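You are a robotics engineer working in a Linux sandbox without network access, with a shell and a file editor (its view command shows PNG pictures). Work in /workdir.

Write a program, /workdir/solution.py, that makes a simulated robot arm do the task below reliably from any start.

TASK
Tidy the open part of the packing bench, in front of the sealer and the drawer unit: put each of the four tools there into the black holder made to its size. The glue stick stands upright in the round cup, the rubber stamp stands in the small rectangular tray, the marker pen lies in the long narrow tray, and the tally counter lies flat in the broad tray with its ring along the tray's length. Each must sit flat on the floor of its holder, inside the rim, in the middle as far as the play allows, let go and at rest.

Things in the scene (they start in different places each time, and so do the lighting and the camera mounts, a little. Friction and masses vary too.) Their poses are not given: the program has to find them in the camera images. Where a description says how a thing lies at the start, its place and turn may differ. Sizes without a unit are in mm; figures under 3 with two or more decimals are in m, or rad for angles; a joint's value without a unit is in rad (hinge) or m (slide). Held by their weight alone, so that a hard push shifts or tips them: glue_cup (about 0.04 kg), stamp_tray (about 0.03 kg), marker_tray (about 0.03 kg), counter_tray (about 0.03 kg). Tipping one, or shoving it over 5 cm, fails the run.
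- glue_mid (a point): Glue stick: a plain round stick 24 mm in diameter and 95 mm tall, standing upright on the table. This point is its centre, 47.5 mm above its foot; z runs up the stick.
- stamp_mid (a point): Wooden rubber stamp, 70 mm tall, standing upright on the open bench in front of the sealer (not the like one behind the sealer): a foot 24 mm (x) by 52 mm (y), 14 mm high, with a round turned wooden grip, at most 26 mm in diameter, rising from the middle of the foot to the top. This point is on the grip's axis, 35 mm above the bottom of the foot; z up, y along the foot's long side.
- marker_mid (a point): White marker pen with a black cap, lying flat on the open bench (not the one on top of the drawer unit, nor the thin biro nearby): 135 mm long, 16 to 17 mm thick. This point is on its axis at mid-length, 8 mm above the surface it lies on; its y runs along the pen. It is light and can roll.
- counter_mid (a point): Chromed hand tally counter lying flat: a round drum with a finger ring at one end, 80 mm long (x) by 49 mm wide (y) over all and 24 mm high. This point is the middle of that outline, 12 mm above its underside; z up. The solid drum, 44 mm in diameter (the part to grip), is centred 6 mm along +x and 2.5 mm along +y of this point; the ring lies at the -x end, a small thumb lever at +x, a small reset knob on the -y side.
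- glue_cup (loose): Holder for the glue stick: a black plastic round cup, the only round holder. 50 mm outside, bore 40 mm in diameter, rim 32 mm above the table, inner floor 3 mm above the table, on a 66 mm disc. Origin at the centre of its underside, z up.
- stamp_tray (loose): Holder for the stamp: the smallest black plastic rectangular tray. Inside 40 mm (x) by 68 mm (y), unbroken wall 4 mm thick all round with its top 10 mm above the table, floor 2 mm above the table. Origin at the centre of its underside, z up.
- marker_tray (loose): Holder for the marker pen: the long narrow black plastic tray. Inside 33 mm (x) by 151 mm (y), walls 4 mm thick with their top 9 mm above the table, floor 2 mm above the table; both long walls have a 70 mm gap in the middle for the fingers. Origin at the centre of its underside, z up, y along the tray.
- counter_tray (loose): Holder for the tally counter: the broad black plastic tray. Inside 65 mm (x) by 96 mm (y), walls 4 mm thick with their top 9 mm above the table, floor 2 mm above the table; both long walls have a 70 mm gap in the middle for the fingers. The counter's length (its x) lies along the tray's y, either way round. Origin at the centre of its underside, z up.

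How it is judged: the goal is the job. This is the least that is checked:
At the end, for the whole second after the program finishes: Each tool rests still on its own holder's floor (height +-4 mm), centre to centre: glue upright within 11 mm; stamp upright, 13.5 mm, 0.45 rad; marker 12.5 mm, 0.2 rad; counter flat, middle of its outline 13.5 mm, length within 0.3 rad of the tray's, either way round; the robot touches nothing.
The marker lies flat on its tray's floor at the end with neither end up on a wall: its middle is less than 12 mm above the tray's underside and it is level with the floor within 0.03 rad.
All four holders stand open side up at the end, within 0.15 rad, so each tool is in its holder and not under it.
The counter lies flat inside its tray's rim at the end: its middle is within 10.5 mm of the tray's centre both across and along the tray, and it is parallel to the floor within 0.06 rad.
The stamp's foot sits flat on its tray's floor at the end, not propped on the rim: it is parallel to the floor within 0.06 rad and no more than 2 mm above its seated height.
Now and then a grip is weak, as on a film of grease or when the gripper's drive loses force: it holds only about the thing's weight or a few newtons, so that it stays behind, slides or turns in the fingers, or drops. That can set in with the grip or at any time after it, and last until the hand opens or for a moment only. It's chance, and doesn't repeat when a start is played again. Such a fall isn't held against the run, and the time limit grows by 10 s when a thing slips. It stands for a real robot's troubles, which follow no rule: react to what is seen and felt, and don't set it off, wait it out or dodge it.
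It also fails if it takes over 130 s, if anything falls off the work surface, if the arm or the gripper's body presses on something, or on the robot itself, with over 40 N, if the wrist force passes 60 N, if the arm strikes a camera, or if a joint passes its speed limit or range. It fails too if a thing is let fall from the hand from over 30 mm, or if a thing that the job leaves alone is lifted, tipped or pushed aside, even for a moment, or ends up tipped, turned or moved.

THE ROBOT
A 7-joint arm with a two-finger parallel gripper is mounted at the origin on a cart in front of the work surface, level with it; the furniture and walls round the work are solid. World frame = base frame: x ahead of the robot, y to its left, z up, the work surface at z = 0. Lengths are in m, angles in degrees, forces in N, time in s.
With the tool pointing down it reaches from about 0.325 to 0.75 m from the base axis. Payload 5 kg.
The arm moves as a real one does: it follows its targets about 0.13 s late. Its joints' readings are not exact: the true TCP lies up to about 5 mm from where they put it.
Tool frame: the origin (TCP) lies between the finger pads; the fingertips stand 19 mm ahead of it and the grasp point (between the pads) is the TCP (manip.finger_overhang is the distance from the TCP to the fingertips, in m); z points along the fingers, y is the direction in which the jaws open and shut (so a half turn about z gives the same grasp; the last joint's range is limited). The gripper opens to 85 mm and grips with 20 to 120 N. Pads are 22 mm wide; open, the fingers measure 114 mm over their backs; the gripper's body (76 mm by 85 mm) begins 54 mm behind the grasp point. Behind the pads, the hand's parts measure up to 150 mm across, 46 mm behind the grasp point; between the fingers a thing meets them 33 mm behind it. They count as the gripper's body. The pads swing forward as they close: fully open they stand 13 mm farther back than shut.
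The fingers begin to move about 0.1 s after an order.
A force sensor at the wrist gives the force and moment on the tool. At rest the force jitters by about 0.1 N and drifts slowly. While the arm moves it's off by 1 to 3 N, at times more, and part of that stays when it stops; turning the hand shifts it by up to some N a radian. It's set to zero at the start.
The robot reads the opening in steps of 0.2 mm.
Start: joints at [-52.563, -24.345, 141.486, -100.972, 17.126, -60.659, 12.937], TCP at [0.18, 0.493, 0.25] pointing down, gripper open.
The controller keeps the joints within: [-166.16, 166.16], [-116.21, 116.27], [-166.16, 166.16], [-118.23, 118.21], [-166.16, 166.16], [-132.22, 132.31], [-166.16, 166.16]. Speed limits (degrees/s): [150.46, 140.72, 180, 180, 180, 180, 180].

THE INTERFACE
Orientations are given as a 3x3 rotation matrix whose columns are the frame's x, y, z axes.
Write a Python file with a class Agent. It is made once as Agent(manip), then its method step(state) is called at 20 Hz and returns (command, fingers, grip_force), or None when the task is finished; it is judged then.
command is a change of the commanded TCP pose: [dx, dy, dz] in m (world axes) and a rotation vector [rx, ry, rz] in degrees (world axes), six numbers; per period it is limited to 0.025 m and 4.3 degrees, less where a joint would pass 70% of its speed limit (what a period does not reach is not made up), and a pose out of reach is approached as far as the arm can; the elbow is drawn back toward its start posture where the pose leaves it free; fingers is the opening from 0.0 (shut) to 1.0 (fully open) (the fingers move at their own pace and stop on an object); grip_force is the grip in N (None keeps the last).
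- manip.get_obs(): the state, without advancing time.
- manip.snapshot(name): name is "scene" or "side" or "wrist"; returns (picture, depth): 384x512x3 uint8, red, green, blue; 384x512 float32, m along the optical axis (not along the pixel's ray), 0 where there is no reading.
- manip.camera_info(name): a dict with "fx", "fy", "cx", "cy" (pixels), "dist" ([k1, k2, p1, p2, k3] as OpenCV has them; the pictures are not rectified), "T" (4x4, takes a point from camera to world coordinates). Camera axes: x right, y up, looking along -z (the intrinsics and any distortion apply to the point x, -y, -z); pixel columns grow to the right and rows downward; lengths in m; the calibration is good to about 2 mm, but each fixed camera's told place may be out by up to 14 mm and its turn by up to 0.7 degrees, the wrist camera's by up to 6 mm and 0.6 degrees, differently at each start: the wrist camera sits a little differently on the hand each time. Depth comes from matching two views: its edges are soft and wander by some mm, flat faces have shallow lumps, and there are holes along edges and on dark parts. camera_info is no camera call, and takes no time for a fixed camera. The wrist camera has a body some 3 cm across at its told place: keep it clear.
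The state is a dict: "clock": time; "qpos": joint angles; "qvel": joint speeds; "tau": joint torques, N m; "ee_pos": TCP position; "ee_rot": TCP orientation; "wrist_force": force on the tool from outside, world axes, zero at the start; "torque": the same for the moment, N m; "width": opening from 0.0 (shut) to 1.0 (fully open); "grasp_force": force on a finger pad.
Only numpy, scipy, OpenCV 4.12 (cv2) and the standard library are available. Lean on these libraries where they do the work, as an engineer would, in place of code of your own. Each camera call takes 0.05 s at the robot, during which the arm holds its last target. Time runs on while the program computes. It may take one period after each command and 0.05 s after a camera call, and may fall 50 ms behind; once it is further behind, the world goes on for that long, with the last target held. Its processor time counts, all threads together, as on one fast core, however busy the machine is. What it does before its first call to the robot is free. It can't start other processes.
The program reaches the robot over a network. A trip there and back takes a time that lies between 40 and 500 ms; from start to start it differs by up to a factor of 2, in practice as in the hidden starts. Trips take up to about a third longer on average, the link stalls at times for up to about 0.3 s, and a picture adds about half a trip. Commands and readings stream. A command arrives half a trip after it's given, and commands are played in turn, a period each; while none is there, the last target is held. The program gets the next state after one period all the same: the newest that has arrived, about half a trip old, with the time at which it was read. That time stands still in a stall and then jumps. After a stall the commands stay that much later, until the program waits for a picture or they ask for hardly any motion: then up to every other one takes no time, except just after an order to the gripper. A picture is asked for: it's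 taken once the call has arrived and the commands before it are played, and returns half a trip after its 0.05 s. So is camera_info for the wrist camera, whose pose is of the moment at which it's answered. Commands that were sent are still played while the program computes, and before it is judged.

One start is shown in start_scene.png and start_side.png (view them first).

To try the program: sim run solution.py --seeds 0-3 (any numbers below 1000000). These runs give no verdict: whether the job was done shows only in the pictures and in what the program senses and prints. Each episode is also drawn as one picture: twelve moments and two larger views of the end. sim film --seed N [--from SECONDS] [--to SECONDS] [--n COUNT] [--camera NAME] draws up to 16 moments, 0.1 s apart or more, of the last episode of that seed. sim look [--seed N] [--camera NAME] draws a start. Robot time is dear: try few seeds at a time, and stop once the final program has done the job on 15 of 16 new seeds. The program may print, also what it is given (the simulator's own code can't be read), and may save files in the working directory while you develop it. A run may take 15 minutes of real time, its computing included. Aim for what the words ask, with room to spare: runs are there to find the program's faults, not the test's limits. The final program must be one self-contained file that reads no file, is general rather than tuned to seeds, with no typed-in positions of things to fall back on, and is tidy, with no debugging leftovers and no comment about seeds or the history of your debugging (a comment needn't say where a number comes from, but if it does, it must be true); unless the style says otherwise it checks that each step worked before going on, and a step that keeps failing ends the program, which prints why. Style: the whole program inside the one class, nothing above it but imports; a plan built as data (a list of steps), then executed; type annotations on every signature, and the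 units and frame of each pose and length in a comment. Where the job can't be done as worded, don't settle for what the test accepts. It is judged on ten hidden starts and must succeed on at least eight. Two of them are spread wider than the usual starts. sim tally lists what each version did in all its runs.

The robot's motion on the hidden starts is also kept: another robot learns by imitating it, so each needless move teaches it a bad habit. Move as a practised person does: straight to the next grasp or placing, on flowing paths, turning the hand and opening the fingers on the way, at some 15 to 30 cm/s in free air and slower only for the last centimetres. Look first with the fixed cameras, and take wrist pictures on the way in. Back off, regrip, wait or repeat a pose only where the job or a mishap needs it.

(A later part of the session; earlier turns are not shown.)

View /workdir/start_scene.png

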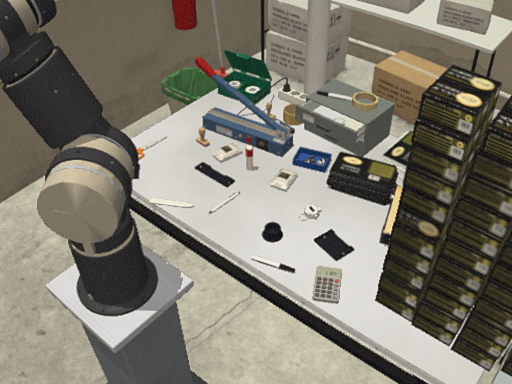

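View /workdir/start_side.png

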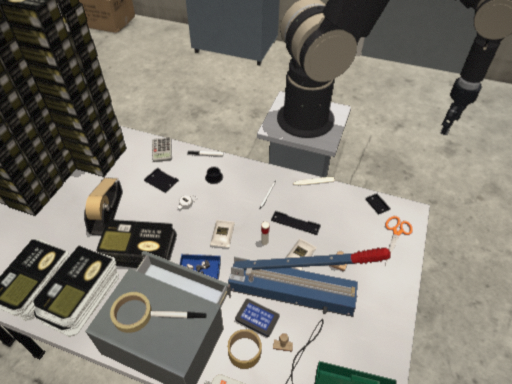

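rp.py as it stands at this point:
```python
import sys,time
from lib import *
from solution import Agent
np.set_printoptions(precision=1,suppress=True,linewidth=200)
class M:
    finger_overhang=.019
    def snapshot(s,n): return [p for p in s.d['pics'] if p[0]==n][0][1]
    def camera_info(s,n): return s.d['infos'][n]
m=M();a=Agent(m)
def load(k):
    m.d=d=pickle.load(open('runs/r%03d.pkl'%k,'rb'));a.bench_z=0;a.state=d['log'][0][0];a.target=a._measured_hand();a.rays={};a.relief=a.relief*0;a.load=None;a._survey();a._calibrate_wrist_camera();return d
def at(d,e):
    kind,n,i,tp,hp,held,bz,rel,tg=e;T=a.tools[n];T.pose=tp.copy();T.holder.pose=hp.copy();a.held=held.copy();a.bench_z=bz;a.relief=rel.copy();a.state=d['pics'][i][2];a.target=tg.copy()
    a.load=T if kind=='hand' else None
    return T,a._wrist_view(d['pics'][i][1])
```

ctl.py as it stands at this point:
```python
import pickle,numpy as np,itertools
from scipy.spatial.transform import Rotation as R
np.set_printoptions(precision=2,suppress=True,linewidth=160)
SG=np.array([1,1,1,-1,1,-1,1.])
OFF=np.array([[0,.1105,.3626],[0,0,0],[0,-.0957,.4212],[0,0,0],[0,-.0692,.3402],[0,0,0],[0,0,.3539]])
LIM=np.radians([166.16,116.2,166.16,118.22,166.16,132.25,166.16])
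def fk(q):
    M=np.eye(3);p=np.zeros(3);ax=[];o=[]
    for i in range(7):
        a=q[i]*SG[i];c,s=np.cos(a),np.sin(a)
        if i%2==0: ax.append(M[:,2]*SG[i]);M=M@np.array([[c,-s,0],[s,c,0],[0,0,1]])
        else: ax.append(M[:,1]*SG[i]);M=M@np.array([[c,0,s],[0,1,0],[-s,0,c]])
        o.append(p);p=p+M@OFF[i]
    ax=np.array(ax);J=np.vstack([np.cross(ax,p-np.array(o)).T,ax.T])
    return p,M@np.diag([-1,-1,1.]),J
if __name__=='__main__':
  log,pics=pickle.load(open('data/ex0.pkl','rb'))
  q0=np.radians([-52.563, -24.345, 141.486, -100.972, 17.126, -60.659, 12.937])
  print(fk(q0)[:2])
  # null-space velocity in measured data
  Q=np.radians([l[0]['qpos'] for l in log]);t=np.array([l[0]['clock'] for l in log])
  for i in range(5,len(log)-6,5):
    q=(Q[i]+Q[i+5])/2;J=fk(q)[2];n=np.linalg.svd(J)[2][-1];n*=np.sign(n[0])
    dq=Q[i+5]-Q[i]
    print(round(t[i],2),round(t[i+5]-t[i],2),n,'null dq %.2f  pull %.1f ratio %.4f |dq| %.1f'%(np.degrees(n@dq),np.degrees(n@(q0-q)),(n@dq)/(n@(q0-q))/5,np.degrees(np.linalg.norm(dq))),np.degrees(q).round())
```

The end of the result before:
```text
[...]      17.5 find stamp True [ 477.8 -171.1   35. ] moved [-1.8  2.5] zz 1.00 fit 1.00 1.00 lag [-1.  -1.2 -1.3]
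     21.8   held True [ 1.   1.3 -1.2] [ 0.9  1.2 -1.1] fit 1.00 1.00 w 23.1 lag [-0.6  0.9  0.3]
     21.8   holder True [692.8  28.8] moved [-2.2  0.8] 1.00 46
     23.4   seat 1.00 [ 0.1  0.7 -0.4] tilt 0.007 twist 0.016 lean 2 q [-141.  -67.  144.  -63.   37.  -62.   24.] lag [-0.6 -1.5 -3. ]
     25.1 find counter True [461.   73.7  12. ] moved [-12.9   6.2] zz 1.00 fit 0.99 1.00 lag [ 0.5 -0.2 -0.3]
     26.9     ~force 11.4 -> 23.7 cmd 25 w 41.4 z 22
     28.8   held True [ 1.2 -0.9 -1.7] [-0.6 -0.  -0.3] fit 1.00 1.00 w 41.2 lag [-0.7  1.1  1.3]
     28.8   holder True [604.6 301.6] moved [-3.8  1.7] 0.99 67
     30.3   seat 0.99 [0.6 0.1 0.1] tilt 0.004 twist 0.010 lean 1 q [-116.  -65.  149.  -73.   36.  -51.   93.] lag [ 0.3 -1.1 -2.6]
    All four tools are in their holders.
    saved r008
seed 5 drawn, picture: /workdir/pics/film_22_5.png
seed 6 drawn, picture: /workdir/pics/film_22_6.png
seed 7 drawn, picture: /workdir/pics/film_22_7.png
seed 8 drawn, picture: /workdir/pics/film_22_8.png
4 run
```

```bash
cd /workdir; cat > forces.py <<'E'
import pickle,numpy as np,sys
np.set_printoptions(precision=1,suppress=True,linewidth=200)
for k in map(int,sys.argv[1:]):
    L=pickle.load(open('/workdir/runs/r%03d.pkl'%k,'rb'))['log'];last=-9
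    F=np.array([l[0]['wrist_force'] for l in L])
    from scipy.ndimage import median_filter
    D=F-median_filter(F,(31,1));n=np.linalg.norm(D,axis=1)
    for i,l in enumerate(L):
        if n[i]>7 and n[i]==n[max(0,i-6):i+6].max(): s=l[0];print(k,'%.2f'%s['clock'],D[i],'w %.1f/%.0f g %.0f z %.1f/%.1f'%(s['width']*85,l[2]*1000,s['grasp_force'],(s['ee_pos'][2]-l[3])*1000,l[1][2,3]*1000))
E
python3 forces.py 5 6 7 8; python3 show.py 8 21.0 24.0;python3 show.py 6 18 21
```

View /workdir/pics/p.png

```text
5 6.47 [-4.4  0.7 21.9] w 41.4/0 g 23 z 24.6/24.0
5 14.09 [-1.3  0.5  9.6] w 14.6/0 g 25 z 22.0/22.6
6 4.91 [-0.1  0.2 22.1] w 23.7/0 g 27 z 74.6/76.3
6 12.90 [-1.2  2.8 15.4] w 14.4/0 g 27 z 19.9/22.6
6 22.25 [-3.5  2.8 17.6] w 41.6/0 g 23 z 25.8/25.4
6 27.02 [-3.  10.8 48. ] w 41.4/60 g 30 z 26.5/26.8
6 30.70 [-1.7 -0.2 11.2] w 23.5/0 g 24 z 51.4/53.0
7 4.41 [-4.7 -0.1 25.7] w 41.2/0 g 23 z 23.7/24.0
7 19.32 [-2.5  0.6 15.8] w 14.4/0 g 26 z 23.2/23.4
7 26.67 [-0.1  0.5 13.7] w 23.3/0 g 24 z 53.7/54.8
8 12.60 [ 1.9  1.3 10.2] w 13.7/0 g 25 z 27.2/43.9
8 19.48 [-1.5 -1.3 10.9] w 23.1/0 g 24 z 54.6/78.7
8 26.86 [-1.4 -2.4 13.6] w 41.4/0 g 24 z 23.6/23.5
21.02 [597.1 -63.5 143.9] [645.6 -19.7 142.7] w 23.1/0 g 24.6 [-3.6  6.   0. ] [-135.  -56.  129.  -87.   47.  -61.  -37.]
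21.07 [602.9 -58.3 144. ] [651.9 -14.  142.7] w 23.1/0 g 24.6 [-3.6  6.6 -1.1] [-135.  -56.  128.  -86.   48.  -61.  -33.]
21.12 [608.9 -52.9 144.1] [657.3  -9.1 142.7] w 23.1/0 g 24.6 [-4.1  6.2 -1.5] [-135.  -57.  128.  -85.   48.  -62.  -29.]
21.18 [615.1 -47.2 144.2] [661.3  -5.5 142.7] w 23.1/0 g 24.6 [-1.8  5.8 -0.6] [-135.  -58.  128.  -83.   49.  -63.  -24.]
21.23 [621.6 -41.3 144.3] [664.   -3.  142.7] w 23.1/0 g 24.6 [-2.   6.1 -0.4] [-135.  -59.  128.  -82.   49.  -64.  -20.]
21.27 [628.4 -34.9 144.4] [665.5  -1.7 142.7] w 23.1/0 g 24.6 [-2.3  6.7 -0. ] [-135.  -59.  127.  -80.   49.  -64.  -16.]
21.32 [635.4 -28.3 144.4] [666.2  -1.  142.7] w 23.1/0 g 24.6 [-2.8  8.8  0.9] [-135.  -60.  127.  -79.   49.  -65.  -11.]
21.38 [642.2 -21.9 144.2] [666.4  -0.9 142.7] w 23.1/0 g 24.6 [-2.8  9.2 -1.3] [-135.  -61.  127.  -77.   49.  -66.   -7.]
21.43 [648.6 -16.1 143.9] [666.4  -0.9 142.7] w 23.1/0 g 24.6 [-2.9  9.1 -1.3] [-135.  -62.  127.  -75.   49.  -67.   -4.]
21.48 [654.3 -11.1 143.3] [666.4  -0.9 142.7] w 23.1/0 g 24.6 [-1.7  8.5 -0.5] [-135.  -62.  127.  -74.   49.  -67.   -1.]
21.52 [658.7  -7.3 139.4] [666.6  -0.6 139. ] w 23.1/0 g 24.6 [-2.1  8.9 -0.5] [-135.  -63.  128.  -73.   49.  -67.    2.]
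21.87 [666.2   0.7 140.6] [667.2  -0.1 137.9] w 23.1/0 g 24.6 [-3.   9.4 -0.6] [-136.  -62.  131.  -71.   46.  -67.    8.]
21.93 [666.6   0.7 141.8] [668.4   1.2 135.4] w 23.1/0 g 24.6 [-2.3  8.9 -0.5] [-136.  -61.  131.  -71.   46.  -67.    8.]
21.98 [666.9   0.1 142.1] [670.3   3.3 131.5] w 23.1/0 g 24.6 [-2.3  9.  -0.7] [-136.  -61.  131.  -71.   46.  -67.    8.]
22.02 [667.   -0.8 141.6] [673.1   6.3 125.8] w 23.1/0 g 24.6 [-1.9  9.3 -0.3] [-136.  -61.  131.  -71.   46.  -67.    8.]
22.07 [667.   -1.4 140.2] [676.6  10.  118.5] w 23.1/0 g 24.6 [-2.1  8.6 -0.8] [-136.  -61.  131.  -71.   46.  -67.    8.]
22.12 [667.2  -0.7 138. ] [680.7  14.4 109.8] w 23.1/0 g 24.6 [-2.9  8.2 -0.6] [-136.  -61.  132.  -71.   45.  -67.    9.]
22.17 [667.9   0.8 135.8] [684.7  18.7 100.8] w 23.1/0 g 24.6 [-2.6  8.3 -0.2] [-137.  -62.  132.  -70.   45.  -67.    9.]
22.23 [670.1   3.7 132. ] [688.2  22.5  92.5] w 23.1/0 g 24.6 [-3.3  8.5 -0.5] [-137.  -62.  133.  -70.   44.  -66.   10.]
22.27 [673.    6.7 127.7] [690.9  25.4  85.6] w 23.1/0 g 24.6 [-1.9  8.9 -0.3] [-137.  -62.  134.  -69.   44.  -66.   11.]
22.32 [676.7  10.1 121.8] [692.6  27.2  79.6] w 23.1/0 g 24.6 [-1.   8.7 -0.1] [-137.  -63.  134.  -68.   44.  -66.   13.]
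22.38 [680.6  13.8 114.1] [693.5  28.1  74.5] w 23.1/0 g 24.6 [-1.7  8.6 -1. ] [-138.  -64.  135.  -67.   44.  -66.   14.]
22.43 [684.2  17.4 104.7] [693.7  28.4  70.2] w 23.1/0 g 24.6 [-2.  10.4 -0.1] [-138.  -65.  136.  -66.   44.  -66.   16.]
22.48 [687.   20.2  94.5] [693.7  28.4  66.6] w 23.1/0 g 24.6 [-1.3  9.4 -1.6] [-138.  -66.  136.  -65.   43.  -66.   17.]
22.52 [688.7  22.2  84.4] [693.7  28.4  63.7] w 23.1/0 g 24.6 [-1.2 11.4 -1.5] [-139.  -67.  137.  -64.   43.  -66.   19.]
22.57 [689.6  23.3  75.4] [693.7  28.4  61.2] w 23.1/0 g 24.6 [-0.6 10.2 -1.4] [-139.  -68.  138.  -63.   43.  -66.   20.]
22.62 [689.9  23.7  68.1] [693.7  28.4  59.1] w 23.1/0 g 24.6 [-1.1 10.8 -1.5] [-139.  -69.  138.  -63.   43.  -65.   20.]
22.68 [690.1  23.9  63.1] [693.7  28.4  57.5] w 23.1/0 g 24.6 [-1.3 10.3 -1.4] [-139.  -69.  139.  -62.   42.  -65.   21.]
22.73 [690.8  24.6  60.4] [693.7  28.4  56.6] w 23.1/0 g 24.6 [-1.8  9.4 -1.1] [-139.  -69.  139.  -62.   42.  -65.   21.]
22.77 [692.   25.7  59.4] [693.7  28.4  56.4] w 23.1/0 g 24.6 [-1.8  8.9 -0.7] [-140.  -69.  140.  -62.   42.  -64.   21.]
22.82 [693.3  26.9  59.3] [693.7  28.4  56.4] w 23.1/41 g 24.6 [-1.7  9.2 -0.6] [-140.  -69.  140.  -62.   41.  -64.   21.]
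22.88 [694.3  27.8  59.2] [693.7  28.4  56.4] w 23.1/41 g 24.6 [-1.7 10.1 -0.8] [-140.  -68.  141.  -62.   41.  -63.   22.]
22.92 [694.7  28.2  58.9] [693.7  28.4  56.4] w 23.1/41 g 24.6 [-1.8  9.8 -0.2] [-140.  -68.  141.  -63.   41.  -63.   22.]
22.98 [694.8  28.3  57.9] [693.7  28.4  56.4] w 23.1/41 g 24.6 [-1.6 10.  -0.3] [-140.  -68.  142.  -63.   40.  -63.   22.]
23.02 [694.5  28.   56.8] [693.7  28.4  56.4] w 23.1/41 g 24.6 [-1.5 10.3 -1.2] [-140.  -68.  142.  -63.   40.  -63.   22.]
23.07 [694.1  27.6  55.7] [693.7  28.4  56.4] w 29.1/41 g 0.0 [-1.9 10.   0.6] [-140.  -68.  142.  -63.   39.  -63.   23.]
23.12 [693.7  27.2  54.7] [693.7  28.4  56.4] w 36.4/41 g 0.0 [-1.6 10.2  0.6] [-140.  -68.  143.  -63.   39.  -63.   23.]
23.18 [693.4  26.9  55.1] [693.7  28.4  58. ] w 40.8/41 g 0.0 [-1.7  9.8  0. ] [-140.  -68.  143.  -63.   39.  -62.   23.]
23.42 [693.3  27.1  54.9] [693.7  28.4  59.4] w 41.0/41 g 0.0 [-1.6  9.9  0.2] [-141.  -67.  144.  -63.   37.  -62.   24.]
23.47 [693.5  27.1  55.3] [693.8  28.4  62.4] w 41.0/41 g 0.0 [-1.6  9.8  0.2] [-141.  -67.  145.  -63.   37.  -62.   24.]
23.52 [693.6  26.9  55.5] [693.8  28.4  67.3] w 41.0/41 g 0.0 [-1.5  9.8 -0. ] [-141.  -67.  145.  -63.   37.  -62.   24.]
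23.57 [693.6  26.4  55.4] [693.9  28.5  74.3] w 41.0/41 g 0.0 [-1.5  9.5  0.4] [-141.  -67.  145.  -63.   37.  -62.   24.]
23.62 [693.3  26.   55.2] [694.   28.5  83.2] w 41.0/41 g 0.0 [-1.7  9.8 -0.1] [-141.  -67.  145.  -63.   37.  -62.   24.]
23.66 [693.1  26.1  55.4] [694.   28.6  94.2] w 41.0/41 g 0.0 [-1.4  9.6 -0.6] [-141.  -67.  145.  -63.   36.  -62.   24.]
23.72 [692.4  26.4  57.4] [691.6  29.4 106. ] w 41.0/41 g 0.0 [-1.9  9.9 -0.9] [-141.  -67.  145.  -63.   36.  -62.   24.]
23.77 [691.8  26.6  61.3] [684.7  31.5 114.8] w 41.0/66 g 0.0 [-1.   9.7 -0.9] [-141.  -66.  145.  -63.   36.  -63.   25.]
23.82 [691.4  26.4  67.7] [673.5  34.7 119. ] w 41.0/66 g 0.0 [-0.2  9.  -1.4] [-141.  -66.  145.  -63.   35.  -63.   25.]
23.87 [691.5  26.7  76.7] [660.2  38.5 119.3] w 41.0/66 g 0.0 [-1.6  8.5 -1.9] [-141.  -65.  145.  -63.   35.  -64.   25.]
23.92 [691.6  26.9  87.6] [646.7  42.4 118.5] w 41.0/66 g 0.0 [-1.4  9.2 -0.8] [-141.  -64.  145.  -63.   34.  -65.   26.]
23.97 [690.5  26.7  98.7] [633.3  46.2 117.8] w 41.0/66 g 0.0 [-0.6 10.   0.9] [-141.  -63.  145.  -63.   34.  -65.   26.]
18.15 [ 486.2 -389.5  114. ] [ 487.1 -389.5  113.7] w 65.9/66 g 0.0 [-4.8 -2.1 -1.7] [-165.  -40.  151. -114.   22.  -15. -162.]
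18.20 [ 487.1 -388.7  114.1] [ 487.  -389.6  113.2] w 65.9/66 g 0.0 [-5.  -1.7 -1.1] [-165.  -39.  151. -114.   22.  -15. -162.]
18.25 [ 487.6 -388.2  114.2] [ 487.  -389.8  112.6] w 65.9/66 g 0.0 [-5.1 -1.7 -1.4] [-165.  -39.  151. -114.   22.  -15. -162.]
18.30 [ 487.9 -388.   114.3] [ 487.  -390.   111.8] w 65.9/66 g 0.0 [-5.1 -1.9 -1. ] [-165.  -39.  151. -114.   22.  -15. -162.]
18.34 [ 488.2 -387.8  114.3] [ 486.9 -390.3  110.7] w 65.9/66 g 0.0 [-5.8 -2.4 -1.4] [-165.  -39.  151. -114.   22.  -15. -162.]
18.39 [ 488.7 -387.6  114.2] [ 486.8 -390.6  109.4] w 65.9/66 g 0.0 [-4.9 -1.7 -1.2] [-165.  -39.  151. -114.   22.  -15. -162.]
18.45 [ 489.2 -387.8  114.1] [ 486.8 -391.   108.1] w 65.9/66 g 0.0 [-4.6 -1.4 -1.4] [-165.  -40.  151. -113.   23.  -15. -161.]
18.50 [ 489.  -388.3  113.6] [ 486.7 -391.4  106.7] w 65.9/66 g 0.0 [-5.1 -1.2 -0.5] [-165.  -40.  151. -113.   23.  -16. -161.]
18.55 [ 488.5 -389.1  112.8] [ 486.6 -391.7  105.4] w 65.9/66 g 0.0 [-4.3 -1.2 -1.8] [-165.  -40.  151. -113.   24.  -16. -160.]
18.60 [ 488.1 -389.9  111.8] [ 486.6 -392.   104.1] w 65.9/66 g 0.0 [-3.8 -1.  -1.8] [-165.  -40.  150. -113.   25.  -16. -159.]
18.65 [ 487.6 -390.8  110.6] [ 486.5 -392.4  102.9] w 65.9/66 g 0.0 [-3.7 -1.5 -1.4] [-165.  -41.  150. -112.   26.  -16. -157.]
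18.70 [ 487.1 -391.7  109.2] [ 486.5 -392.7  101.7] w 65.9/66 g 0.0 [-3.3 -1.7 -0.9] [-165.  -41.  150. -112.   27.  -16. -156.]
18.74 [ 486.7 -392.4  108. ] [ 486.4 -393.   100.5] w 65.9/66 g 0.0 [-3.6 -1.3 -1.1] [-165.  -42.  149. -112.   28.  -17. -154.]
18.79 [ 486.3 -393.   106.5] [ 486.4 -393.3   99.4] w 65.9/66 g 0.0 [-4.4 -0.2  0.3] [-165.  -42.  149. -111.   30.  -17. -152.]
18.85 [ 486.1 -393.6  104.8] [ 486.3 -393.5   98.4] w 65.9/66 g 0.0 [-4.1 -0.3 -1. ] [-165.  -43.  148. -111.   32.  -18. -150.]
18.90 [ 485.9 -393.9  103.3] [ 486.2 -393.8   97.3] w 65.9/66 g 0.0 [-3.7 -0.7 -1.2] [-165.  -44.  147. -110.   33.  -18. -148.]
18.95 [ 485.9 -394.1  102. ] [ 486.2 -394.1   96.3] w 65.9/66 g 0.0 [-3.2  0.1 -1.1] [-165.  -44.  147. -110.   35.  -19. -145.]
19.00 [ 485.8 -394.3  100.7] [ 486.2 -394.3   95.3] w 65.9/66 g 0.0 [-3.4 -0.6 -0.6] [-164.  -45.  146. -110.   36.  -19. -143.]
19.05 [ 485.8 -394.6   99.6] [ 486.1 -394.6   94.3] w 65.9/66 g 0.0 [-2.6  1.5 -1.3] [-164.  -45.  145. -109.   38.  -20. -141.]
19.10 [ 485.8 -394.8   98.6] [ 486.1 -394.8   93.3] w 65.9/66 g 0.0 [-2.3 -0.7 -0.4] [-164.  -46.  144. -109.   39.  -20. -139.]
19.15 [ 485.8 -395.1   97.5] [ 486.  -395.1   92.4] w 65.9/66 g 0.0 [-2.9 -0.9 -1.1] [-164.  -47.  144. -108.   40.  -21. -136.]
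19.19 [ 485.7 -395.3   96.7] [ 486.  -395.3   91.4] w 65.9/66 g 0.0 [-2.5 -0.  -0.2] [-164.  -47.  143. -108.   42.  -21. -134.]
19.25 [ 485.7 -395.7   95.6] [ 485.9 -395.6   90.5] w 65.9/66 g 0.0 [-1.8 -0.1 -1.9] [-163.  -48.  142. -108.   43.  -22. -132.]
19.30 [ 485.7 -395.9   94.6] [ 485.9 -395.8   89.5] w 65.9/66 g 0.0 [-0.6  0.4 -1. ] [-163.  -48.  142. -107.   45.  -22. -129.]
19.35 [ 485.6 -396.2   93.6] [ 485.9 -396.    88.6] w 65.9/66 g 0.0 [-0.2 -0.6 -0.7] [-163.  -49.  141. -107.   46.  -23. -127.]
19.40 [ 485.6 -396.4   92.6] [ 485.8 -396.3   87.7] w 65.9/66 g 0.0 [-0.1 -0.7 -0.5] [-163.  -50.  140. -107.   47.  -24. -125.]
19.45 [ 485.5 -396.6   91.7] [ 485.8 -396.5   86.8] w 65.9/66 g 0.0 [ 0.4 -1.1  0. ] [-163.  -50.  139. -106.   49.  -24. -122.]
19.50 [ 485.5 -396.9   90.7] [ 485.7 -396.7   85.9] w 65.9/66 g 0.0 [ 0.4  0.3 -0.5] [-163.  -51.  139. -106.   50.  -25. -120.]
19.55 [ 485.4 -397.1   89.8] [ 485.7 -397.    85. ] w 65.9/66 g 0.0 [ 1.3 -1.3 -0.1] [-162.  -52.  138. -106.   51.  -25. -117.]
19.60 [ 485.4 -397.3   88.8] [ 485.7 -397.2   84.1] w 65.9/66 g 0.0 [ 1.3 -1.5  1.6] [-162.  -53.  137. -105.   53.  -26. -115.]
19.65 [ 485.4 -397.6   87.9] [ 485.6 -397.4   83.2] w 65.9/66 g 0.0 [ 1.5 -0.4  0.5] [-162.  -53.  136. -105.   54.  -27. -112.]
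19.69 [ 485.3 -397.8   87.1] [ 485.6 -397.6   82.3] w 65.9/66 g 0.0 [ 1.5 -0.5  1.3] [-162.  -54.  136. -105.   55.  -27. -110.]
19.74 [ 485.3 -398.    86.2] [ 485.5 -397.9   81.4] w 65.9/66 g 0.0 [ 2.2 -1.6  0.5] [-162.  -55.  135. -104.   56.  -28. -107.]
19.80 [ 485.3 -398.3   85.2] [ 485.5 -398.1   80.5] w 65.9/66 g 0.0 [ 3.1 -1.8 -0.4] [-162.  -55.  134. -104.   57.  -29. -104.]
19.84 [ 485.2 -398.5   84.4] [ 485.5 -398.3   79.6] w 65.9/66 g 0.0 [ 2.9 -1.6 -0.6] [-161.  -56.  133. -104.   58.  -29. -102.]
19.90 [ 485.2 -398.7   83.3] [ 485.4 -398.5   78.7] w 65.9/66 g 0.0 [ 2.5 -2.4 -0.2] [-161.  -57.  132. -104.   60.  -30.  -99.]
19.95 [ 485.1 -399.    82.4] [ 485.4 -398.8   77.8] w 65.9/66 g 0.0 [ 3.1 -1.6  0. ] [-161.  -58.  131. -103.   61.  -31.  -96.]
20.00 [ 485.1 -399.2   81.5] [ 485.4 -399.    76.8] w 65.9/66 g 0.0 [ 3.2 -2.   2.4] [-161.  -58.  131. -103.   62.  -32.  -93.]
20.05 [ 485.1 -399.4   80.6] [ 485.3 -399.2   75.9] w 65.9/66 g 0.0 [ 3.5 -1.6  1.1] [-161.  -59.  130. -103.   63.  -33.  -90.]
20.10 [ 485.  -399.6   79.7] [ 485.3 -399.4   75. ] w 65.9/66 g 0.0 [ 3.1 -3.7  0.9] [-161.  -60.  129. -102.   64.  -33.  -87.]
20.15 [ 485.  -399.8   78.8] [ 485.3 -399.6   74.1] w 65.9/66 g 0.0 [ 3.3 -2.8  1.7] [-161.  -61.  128. -102.   65.  -34.  -84.]
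20.15 [ 485.  -399.8   78.8] [ 485.2 -399.9   73.1] w 65.9/66 g 0.0 [ 3.3 -2.8  1.7] [-161.  -61.  128. -102.   65.  -34.  -84.]
20.15 [ 485.  -399.8   78.8] [ 485.2 -400.1   72.2] w 65.9/66 g 0.0 [ 3.3 -2.8  1.7] [-161.  -61.  128. -102.   65.  -34.  -84.]
20.15 [ 485.  -399.8   78.8] [ 485.2 -400.3   71.2] w 65.9/66 g 0.0 [ 3.3 -2.8  1.7] [-161.  -61.  128. -102.   65.  -34.  -84.]
20.35 [ 484.4 -401.4   75.1] [ 485.2 -400.6   70.2] w 65.9/66 g 0.0 [ 2.9 -4.2  0.5] [-160.  -64.  126. -101.   68.  -37.  -74.]
20.40 [ 483.6 -402.3   74.1] [ 485.1 -400.8   69.2] w 65.9/66 g 0.0 [ 2.8 -4.5  1.2] [-160.  -64.  125. -101.   68.  -37.  -72.]
20.45 [ 483.1 -402.1   73.1] [ 485.1 -401.    68.2] w 65.9/66 g 0.0 [ 3.4 -4.7  1.3] [-160.  -64.  125. -101.   68.  -37.  -72.]
20.50 [ 483.7 -400.7   72.6] [ 485.1 -401.3   67.2] w 65.9/66 g 0.0 [ 2.5 -4.6  1.2] [-160.  -65.  125. -101.   69.  -38.  -70.]
20.55 [ 485.  -399.7   73. ] [ 485.  -401.5   66.2] w 65.9/66 g 0.0 [ 3.1 -5.2  2.1] [-160.  -65.  125. -101.   69.  -38.  -68.]
20.60 [ 486.1 -399.9   73.7] [ 485.  -401.7   65.1] w 65.9/66 g 0.0 [ 2.8 -5.7  1.8] [-160.  -65.  124. -101.   70.  -39.  -65.]
20.64 [ 486.5 -400.5   73.9] [ 485. -402.   64.] w 65.9/66 g 0.0 [ 2.8 -5.8  2.1] [-160.  -66.  123. -100.   71.  -39.  -62.]
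20.70 [ 486.3 -401.3   73. ] [ 485.  -402.2   62.9] w 65.9/66 g 0.0 [ 2.6 -6.8  2. ] [-160.  -67.  123. -100.   71.  -40.  -59.]
20.75 [ 485.8 -401.7   71.5] [ 484.9 -402.5   61.7] w 65.9/66 g 0.0 [ 2.5 -6.9  2.2] [-160.  -67.  122. -100.   72.  -41.  -56.]
20.79 [ 485.4 -402.    70.1] [ 484.9 -402.7   60.5] w 65.9/66 g 0.0 [ 2.7 -6.9  0.9] [-160.  -68.  121. -100.   73.  -41.  -53.]
20.85 [ 484.8 -402.2   68.1] [ 484.9 -403.    59.2] w 65.9/66 g 0.0 [ 1.9 -7.5  2.2] [-160.  -69.  121.  -99.   73.  -42.  -49.]
20.89 [ 484.6 -402.5   67. ] [ 484.9 -403.3   57.8] w 65.9/66 g 0.0 [ 2.2 -7.3  2. ] [-160.  -70.  120.  -99.   74.  -43.  -46.]
20.94 [ 484.5 -402.7   65.8] [ 484.9 -403.6   56.4] w 65.9/66 g 0.0 [ 3.  -7.3  1.7] [-160.  -70.  120.  -99.   75.  -43.  -43.]
21.00 [ 484.5 -403.    64.6] [ 484.9 -403.8   54.9] w 65.9/66 g 0.0 [ 1.6 -8.2  1.8] [-160.  -71.  119.  -99.   75.  -44.  -39.]
```

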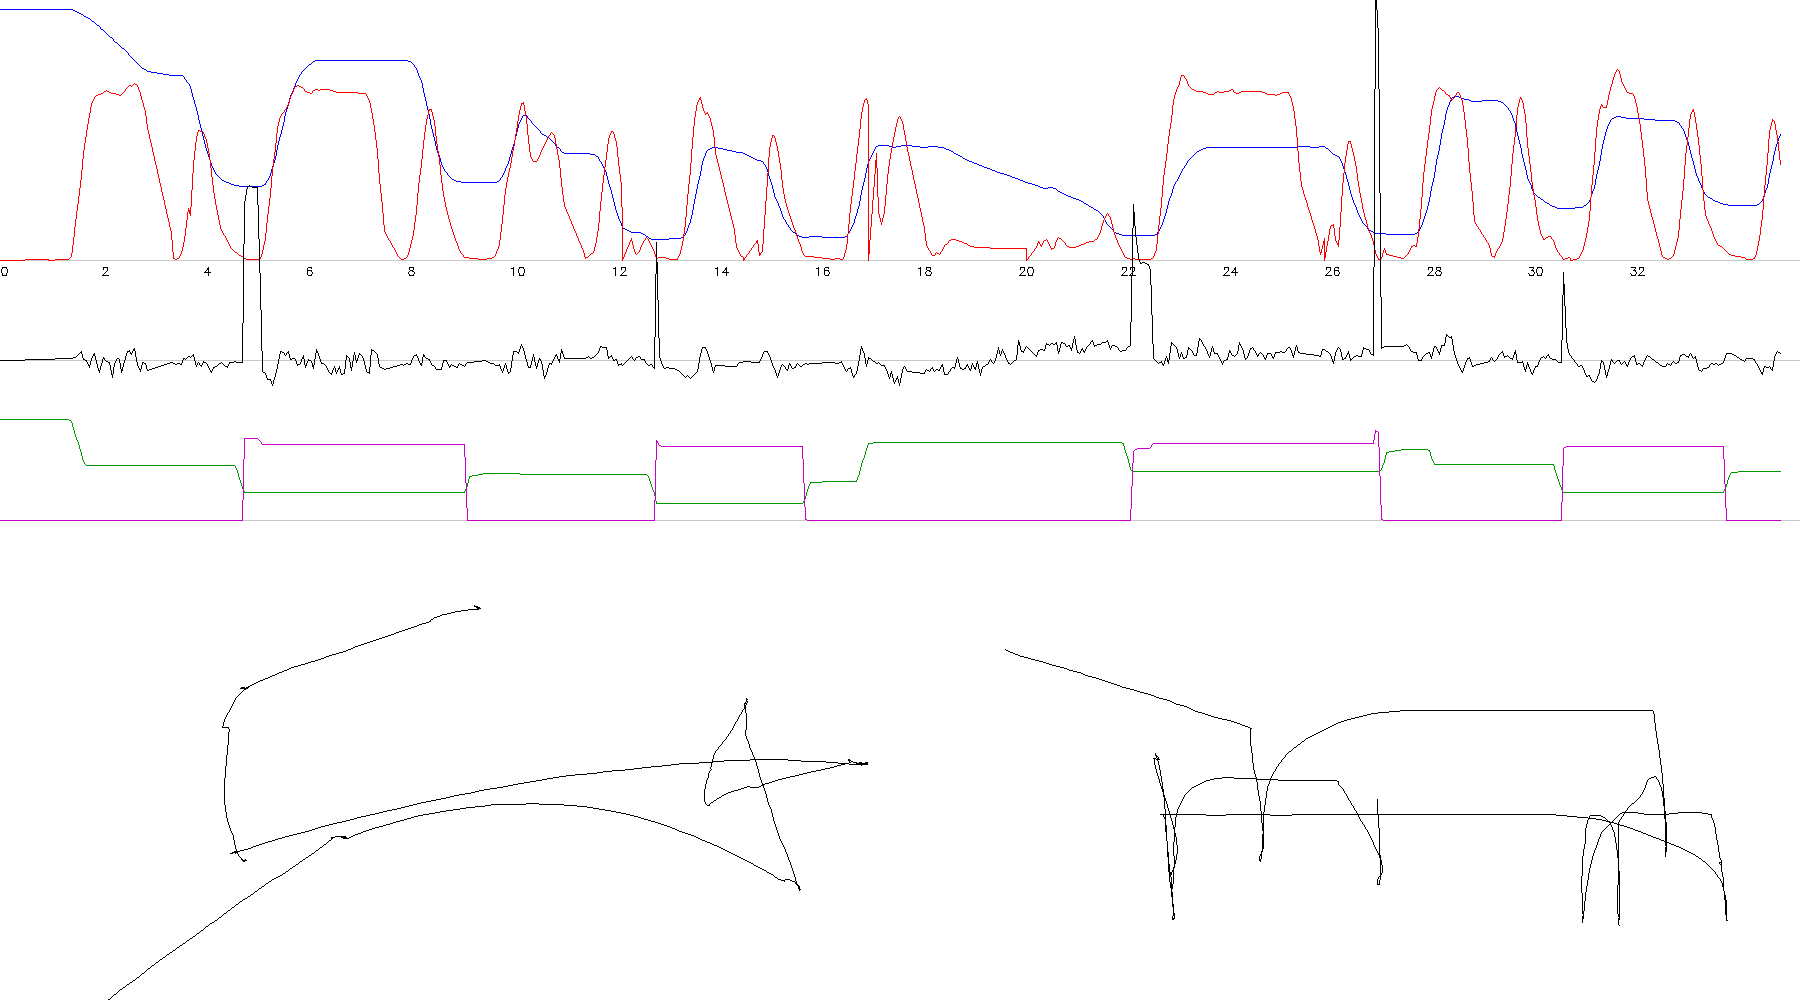

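```bash
cd /workdir; cat > ident.py <<'E'
from rp import *
from ctl import fk
from scipy import signal
from scipy.optimize import least_squares
np.set_printoptions(precision=3)
# ringing: spectrum of the measured TCP minus a smooth lagged copy of the command, in stall-free stretches
segs=[]
for k in (0,1,5,6,7,8):
    L=pickle.load(open('runs/r%03d.pkl'%k,'rb'))['log'];t=np.array([l[0]['clock'] for l in L])
    P=np.array([l[0]['ee_pos'] for l in L]);C=np.array([l[1][:3,3]+[0,0,l[3]] for l in L])
    cut=np.r_[0,np.where(np.abs(np.diff(t)-.05)>.02)[0]+1,len(t)]
    segs+=[(P[a:b],C[a:b]) for a,b in zip(cut,cut[1:]) if b-a>40]
N=26
for ax in range(3):
    A=[];y=[]
    for P,C in segs:
        c=C[:,ax]
        for i in range(N,len(c)): A.append(c[i-N+1:i+1][::-1]-c[i]);y.append(P[i,ax]-c[i])
    A=np.array(A);y=np.array(y);A=A[:,1:];h=np.linalg.solve(A.T@A+2e-5*np.eye(N-1),A.T@y);h=np.r_[1-h.sum(),h];print(ax,np.cumsum(h),(A@h[1:]-y).std())
# picture time: bench height seen against TCP vertical speed
X=[];Y=[]
for k in (0,1,2,3,4,5,6,7,8):
    d=load(k);vs=[];zs=[];ps=[]
    for n,pic,st in d['pics'][3:]:
        a.state=st;a.bench_z=0;a.target=a._measured_hand();a._wrist_view(pic)
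        vs.append((fk(np.radians(st['qpos']))[2]@np.radians(st['qvel']))[2]);zs.append(a.bench_z);ps.append(st['ee_pos'])
    vs,zs,ps=map(np.array,(vs,zs,ps));B=np.c_[ps,np.ones(len(ps))]
    r=lambda v:v-B@np.linalg.lstsq(B,v,rcond=None)[0]
    print(k,'z mm',zs[:12]*1000,'slope %.3f'%(r(vs)@r(zs)/(r(vs)@r(vs))),'vz rms %.4f'%vs.std(),'res %.2f'%(r(zs).std()*1000))
E
python3 ident.py
```

```text
0 [ 0.255 -0.439  0.07   0.226  0.317  0.498  0.667  0.79   0.884  0.98   0.97   1.044  1.043  1.008  0.989  0.986  0.906  0.89   1.064  1.133  0.962  0.879
  1.196  1.193  0.363  1.   ] 0.006885531187244073
1 [ 0.474 -0.684  0.143  0.3    0.062  0.265  0.637  0.865  0.999  1.109  1.068  0.98   0.985  1.032  0.996  1.004  1.031  0.977  0.932  0.998  1.064  1.017
  0.926  0.928  1.188  1.   ] 0.008489303896688262
2 [ 0.112 -0.137 -0.032  0.112  0.234  0.422  0.733  0.963  1.02   0.951  1.004  1.051  1.077  1.018  1.023  0.943  1.019  1.02   1.069  0.995  0.976  0.986
  0.995  1.001  1.034  1.   ] 0.0042851241047615705
0 z mm [ 1.939 -1.876  0.123 -0.598  0.43   0.341  1.306  1.035  0.865 -2.016  0.005  0.325] slope 0.097 vz rms 0.0110 res 1.00
1 z mm [0.021 0.147 0.788 0.303 0.548 0.522 0.227 0.026 0.489 0.455 0.273 0.831] slope 0.062 vz rms 0.0041 res 0.22
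2 z mm [ 2.446 -0.202  0.177  0.786  1.159  0.186 -1.851  1.317  1.72   1.797  1.627 -2.216] slope 0.085 vz rms 0.0167 res 1.23
3 z mm [ 0.402  1.062  0.677  4.153 -0.692  1.879 -0.023  1.225  1.234  0.716  0.092  4.078] slope 0.092 vz rms 0.0188 res 1.67
4 z mm [ 0.779 -0.808  0.468  1.566  1.599  1.968  2.352  0.026 -1.754 -0.569  1.841  2.057] slope 0.087 vz rms 0.0121 res 0.94
5 z mm [-0.21   1.088  0.72   0.282  0.389  0.585  0.582  1.026  1.078  0.338  1.354  0.307] slope 0.097 vz rms 0.0029 res 0.32
6 z mm [-0.993 -1.116 -0.006  0.546 -1.465  0.206 -1.081  0.14   0.813  0.049 -0.705 -0.145] slope 0.071 vz rms 0.0064 res 0.48
7 z mm [ 0.28   0.627 -0.064 -1.285  0.835  0.81  -2.294  0.239 -0.015 -0.923 -2.447 -0.321] slope 0.094 vz rms 0.0109 res 0.99
8 z mm [-1.299  0.358 -0.003  0.375  0.055  1.13  -1.699  1.588  0.414 -1.747  1.854  0.351] slope 0.109 vz rms 0.0101 res 0.92
```

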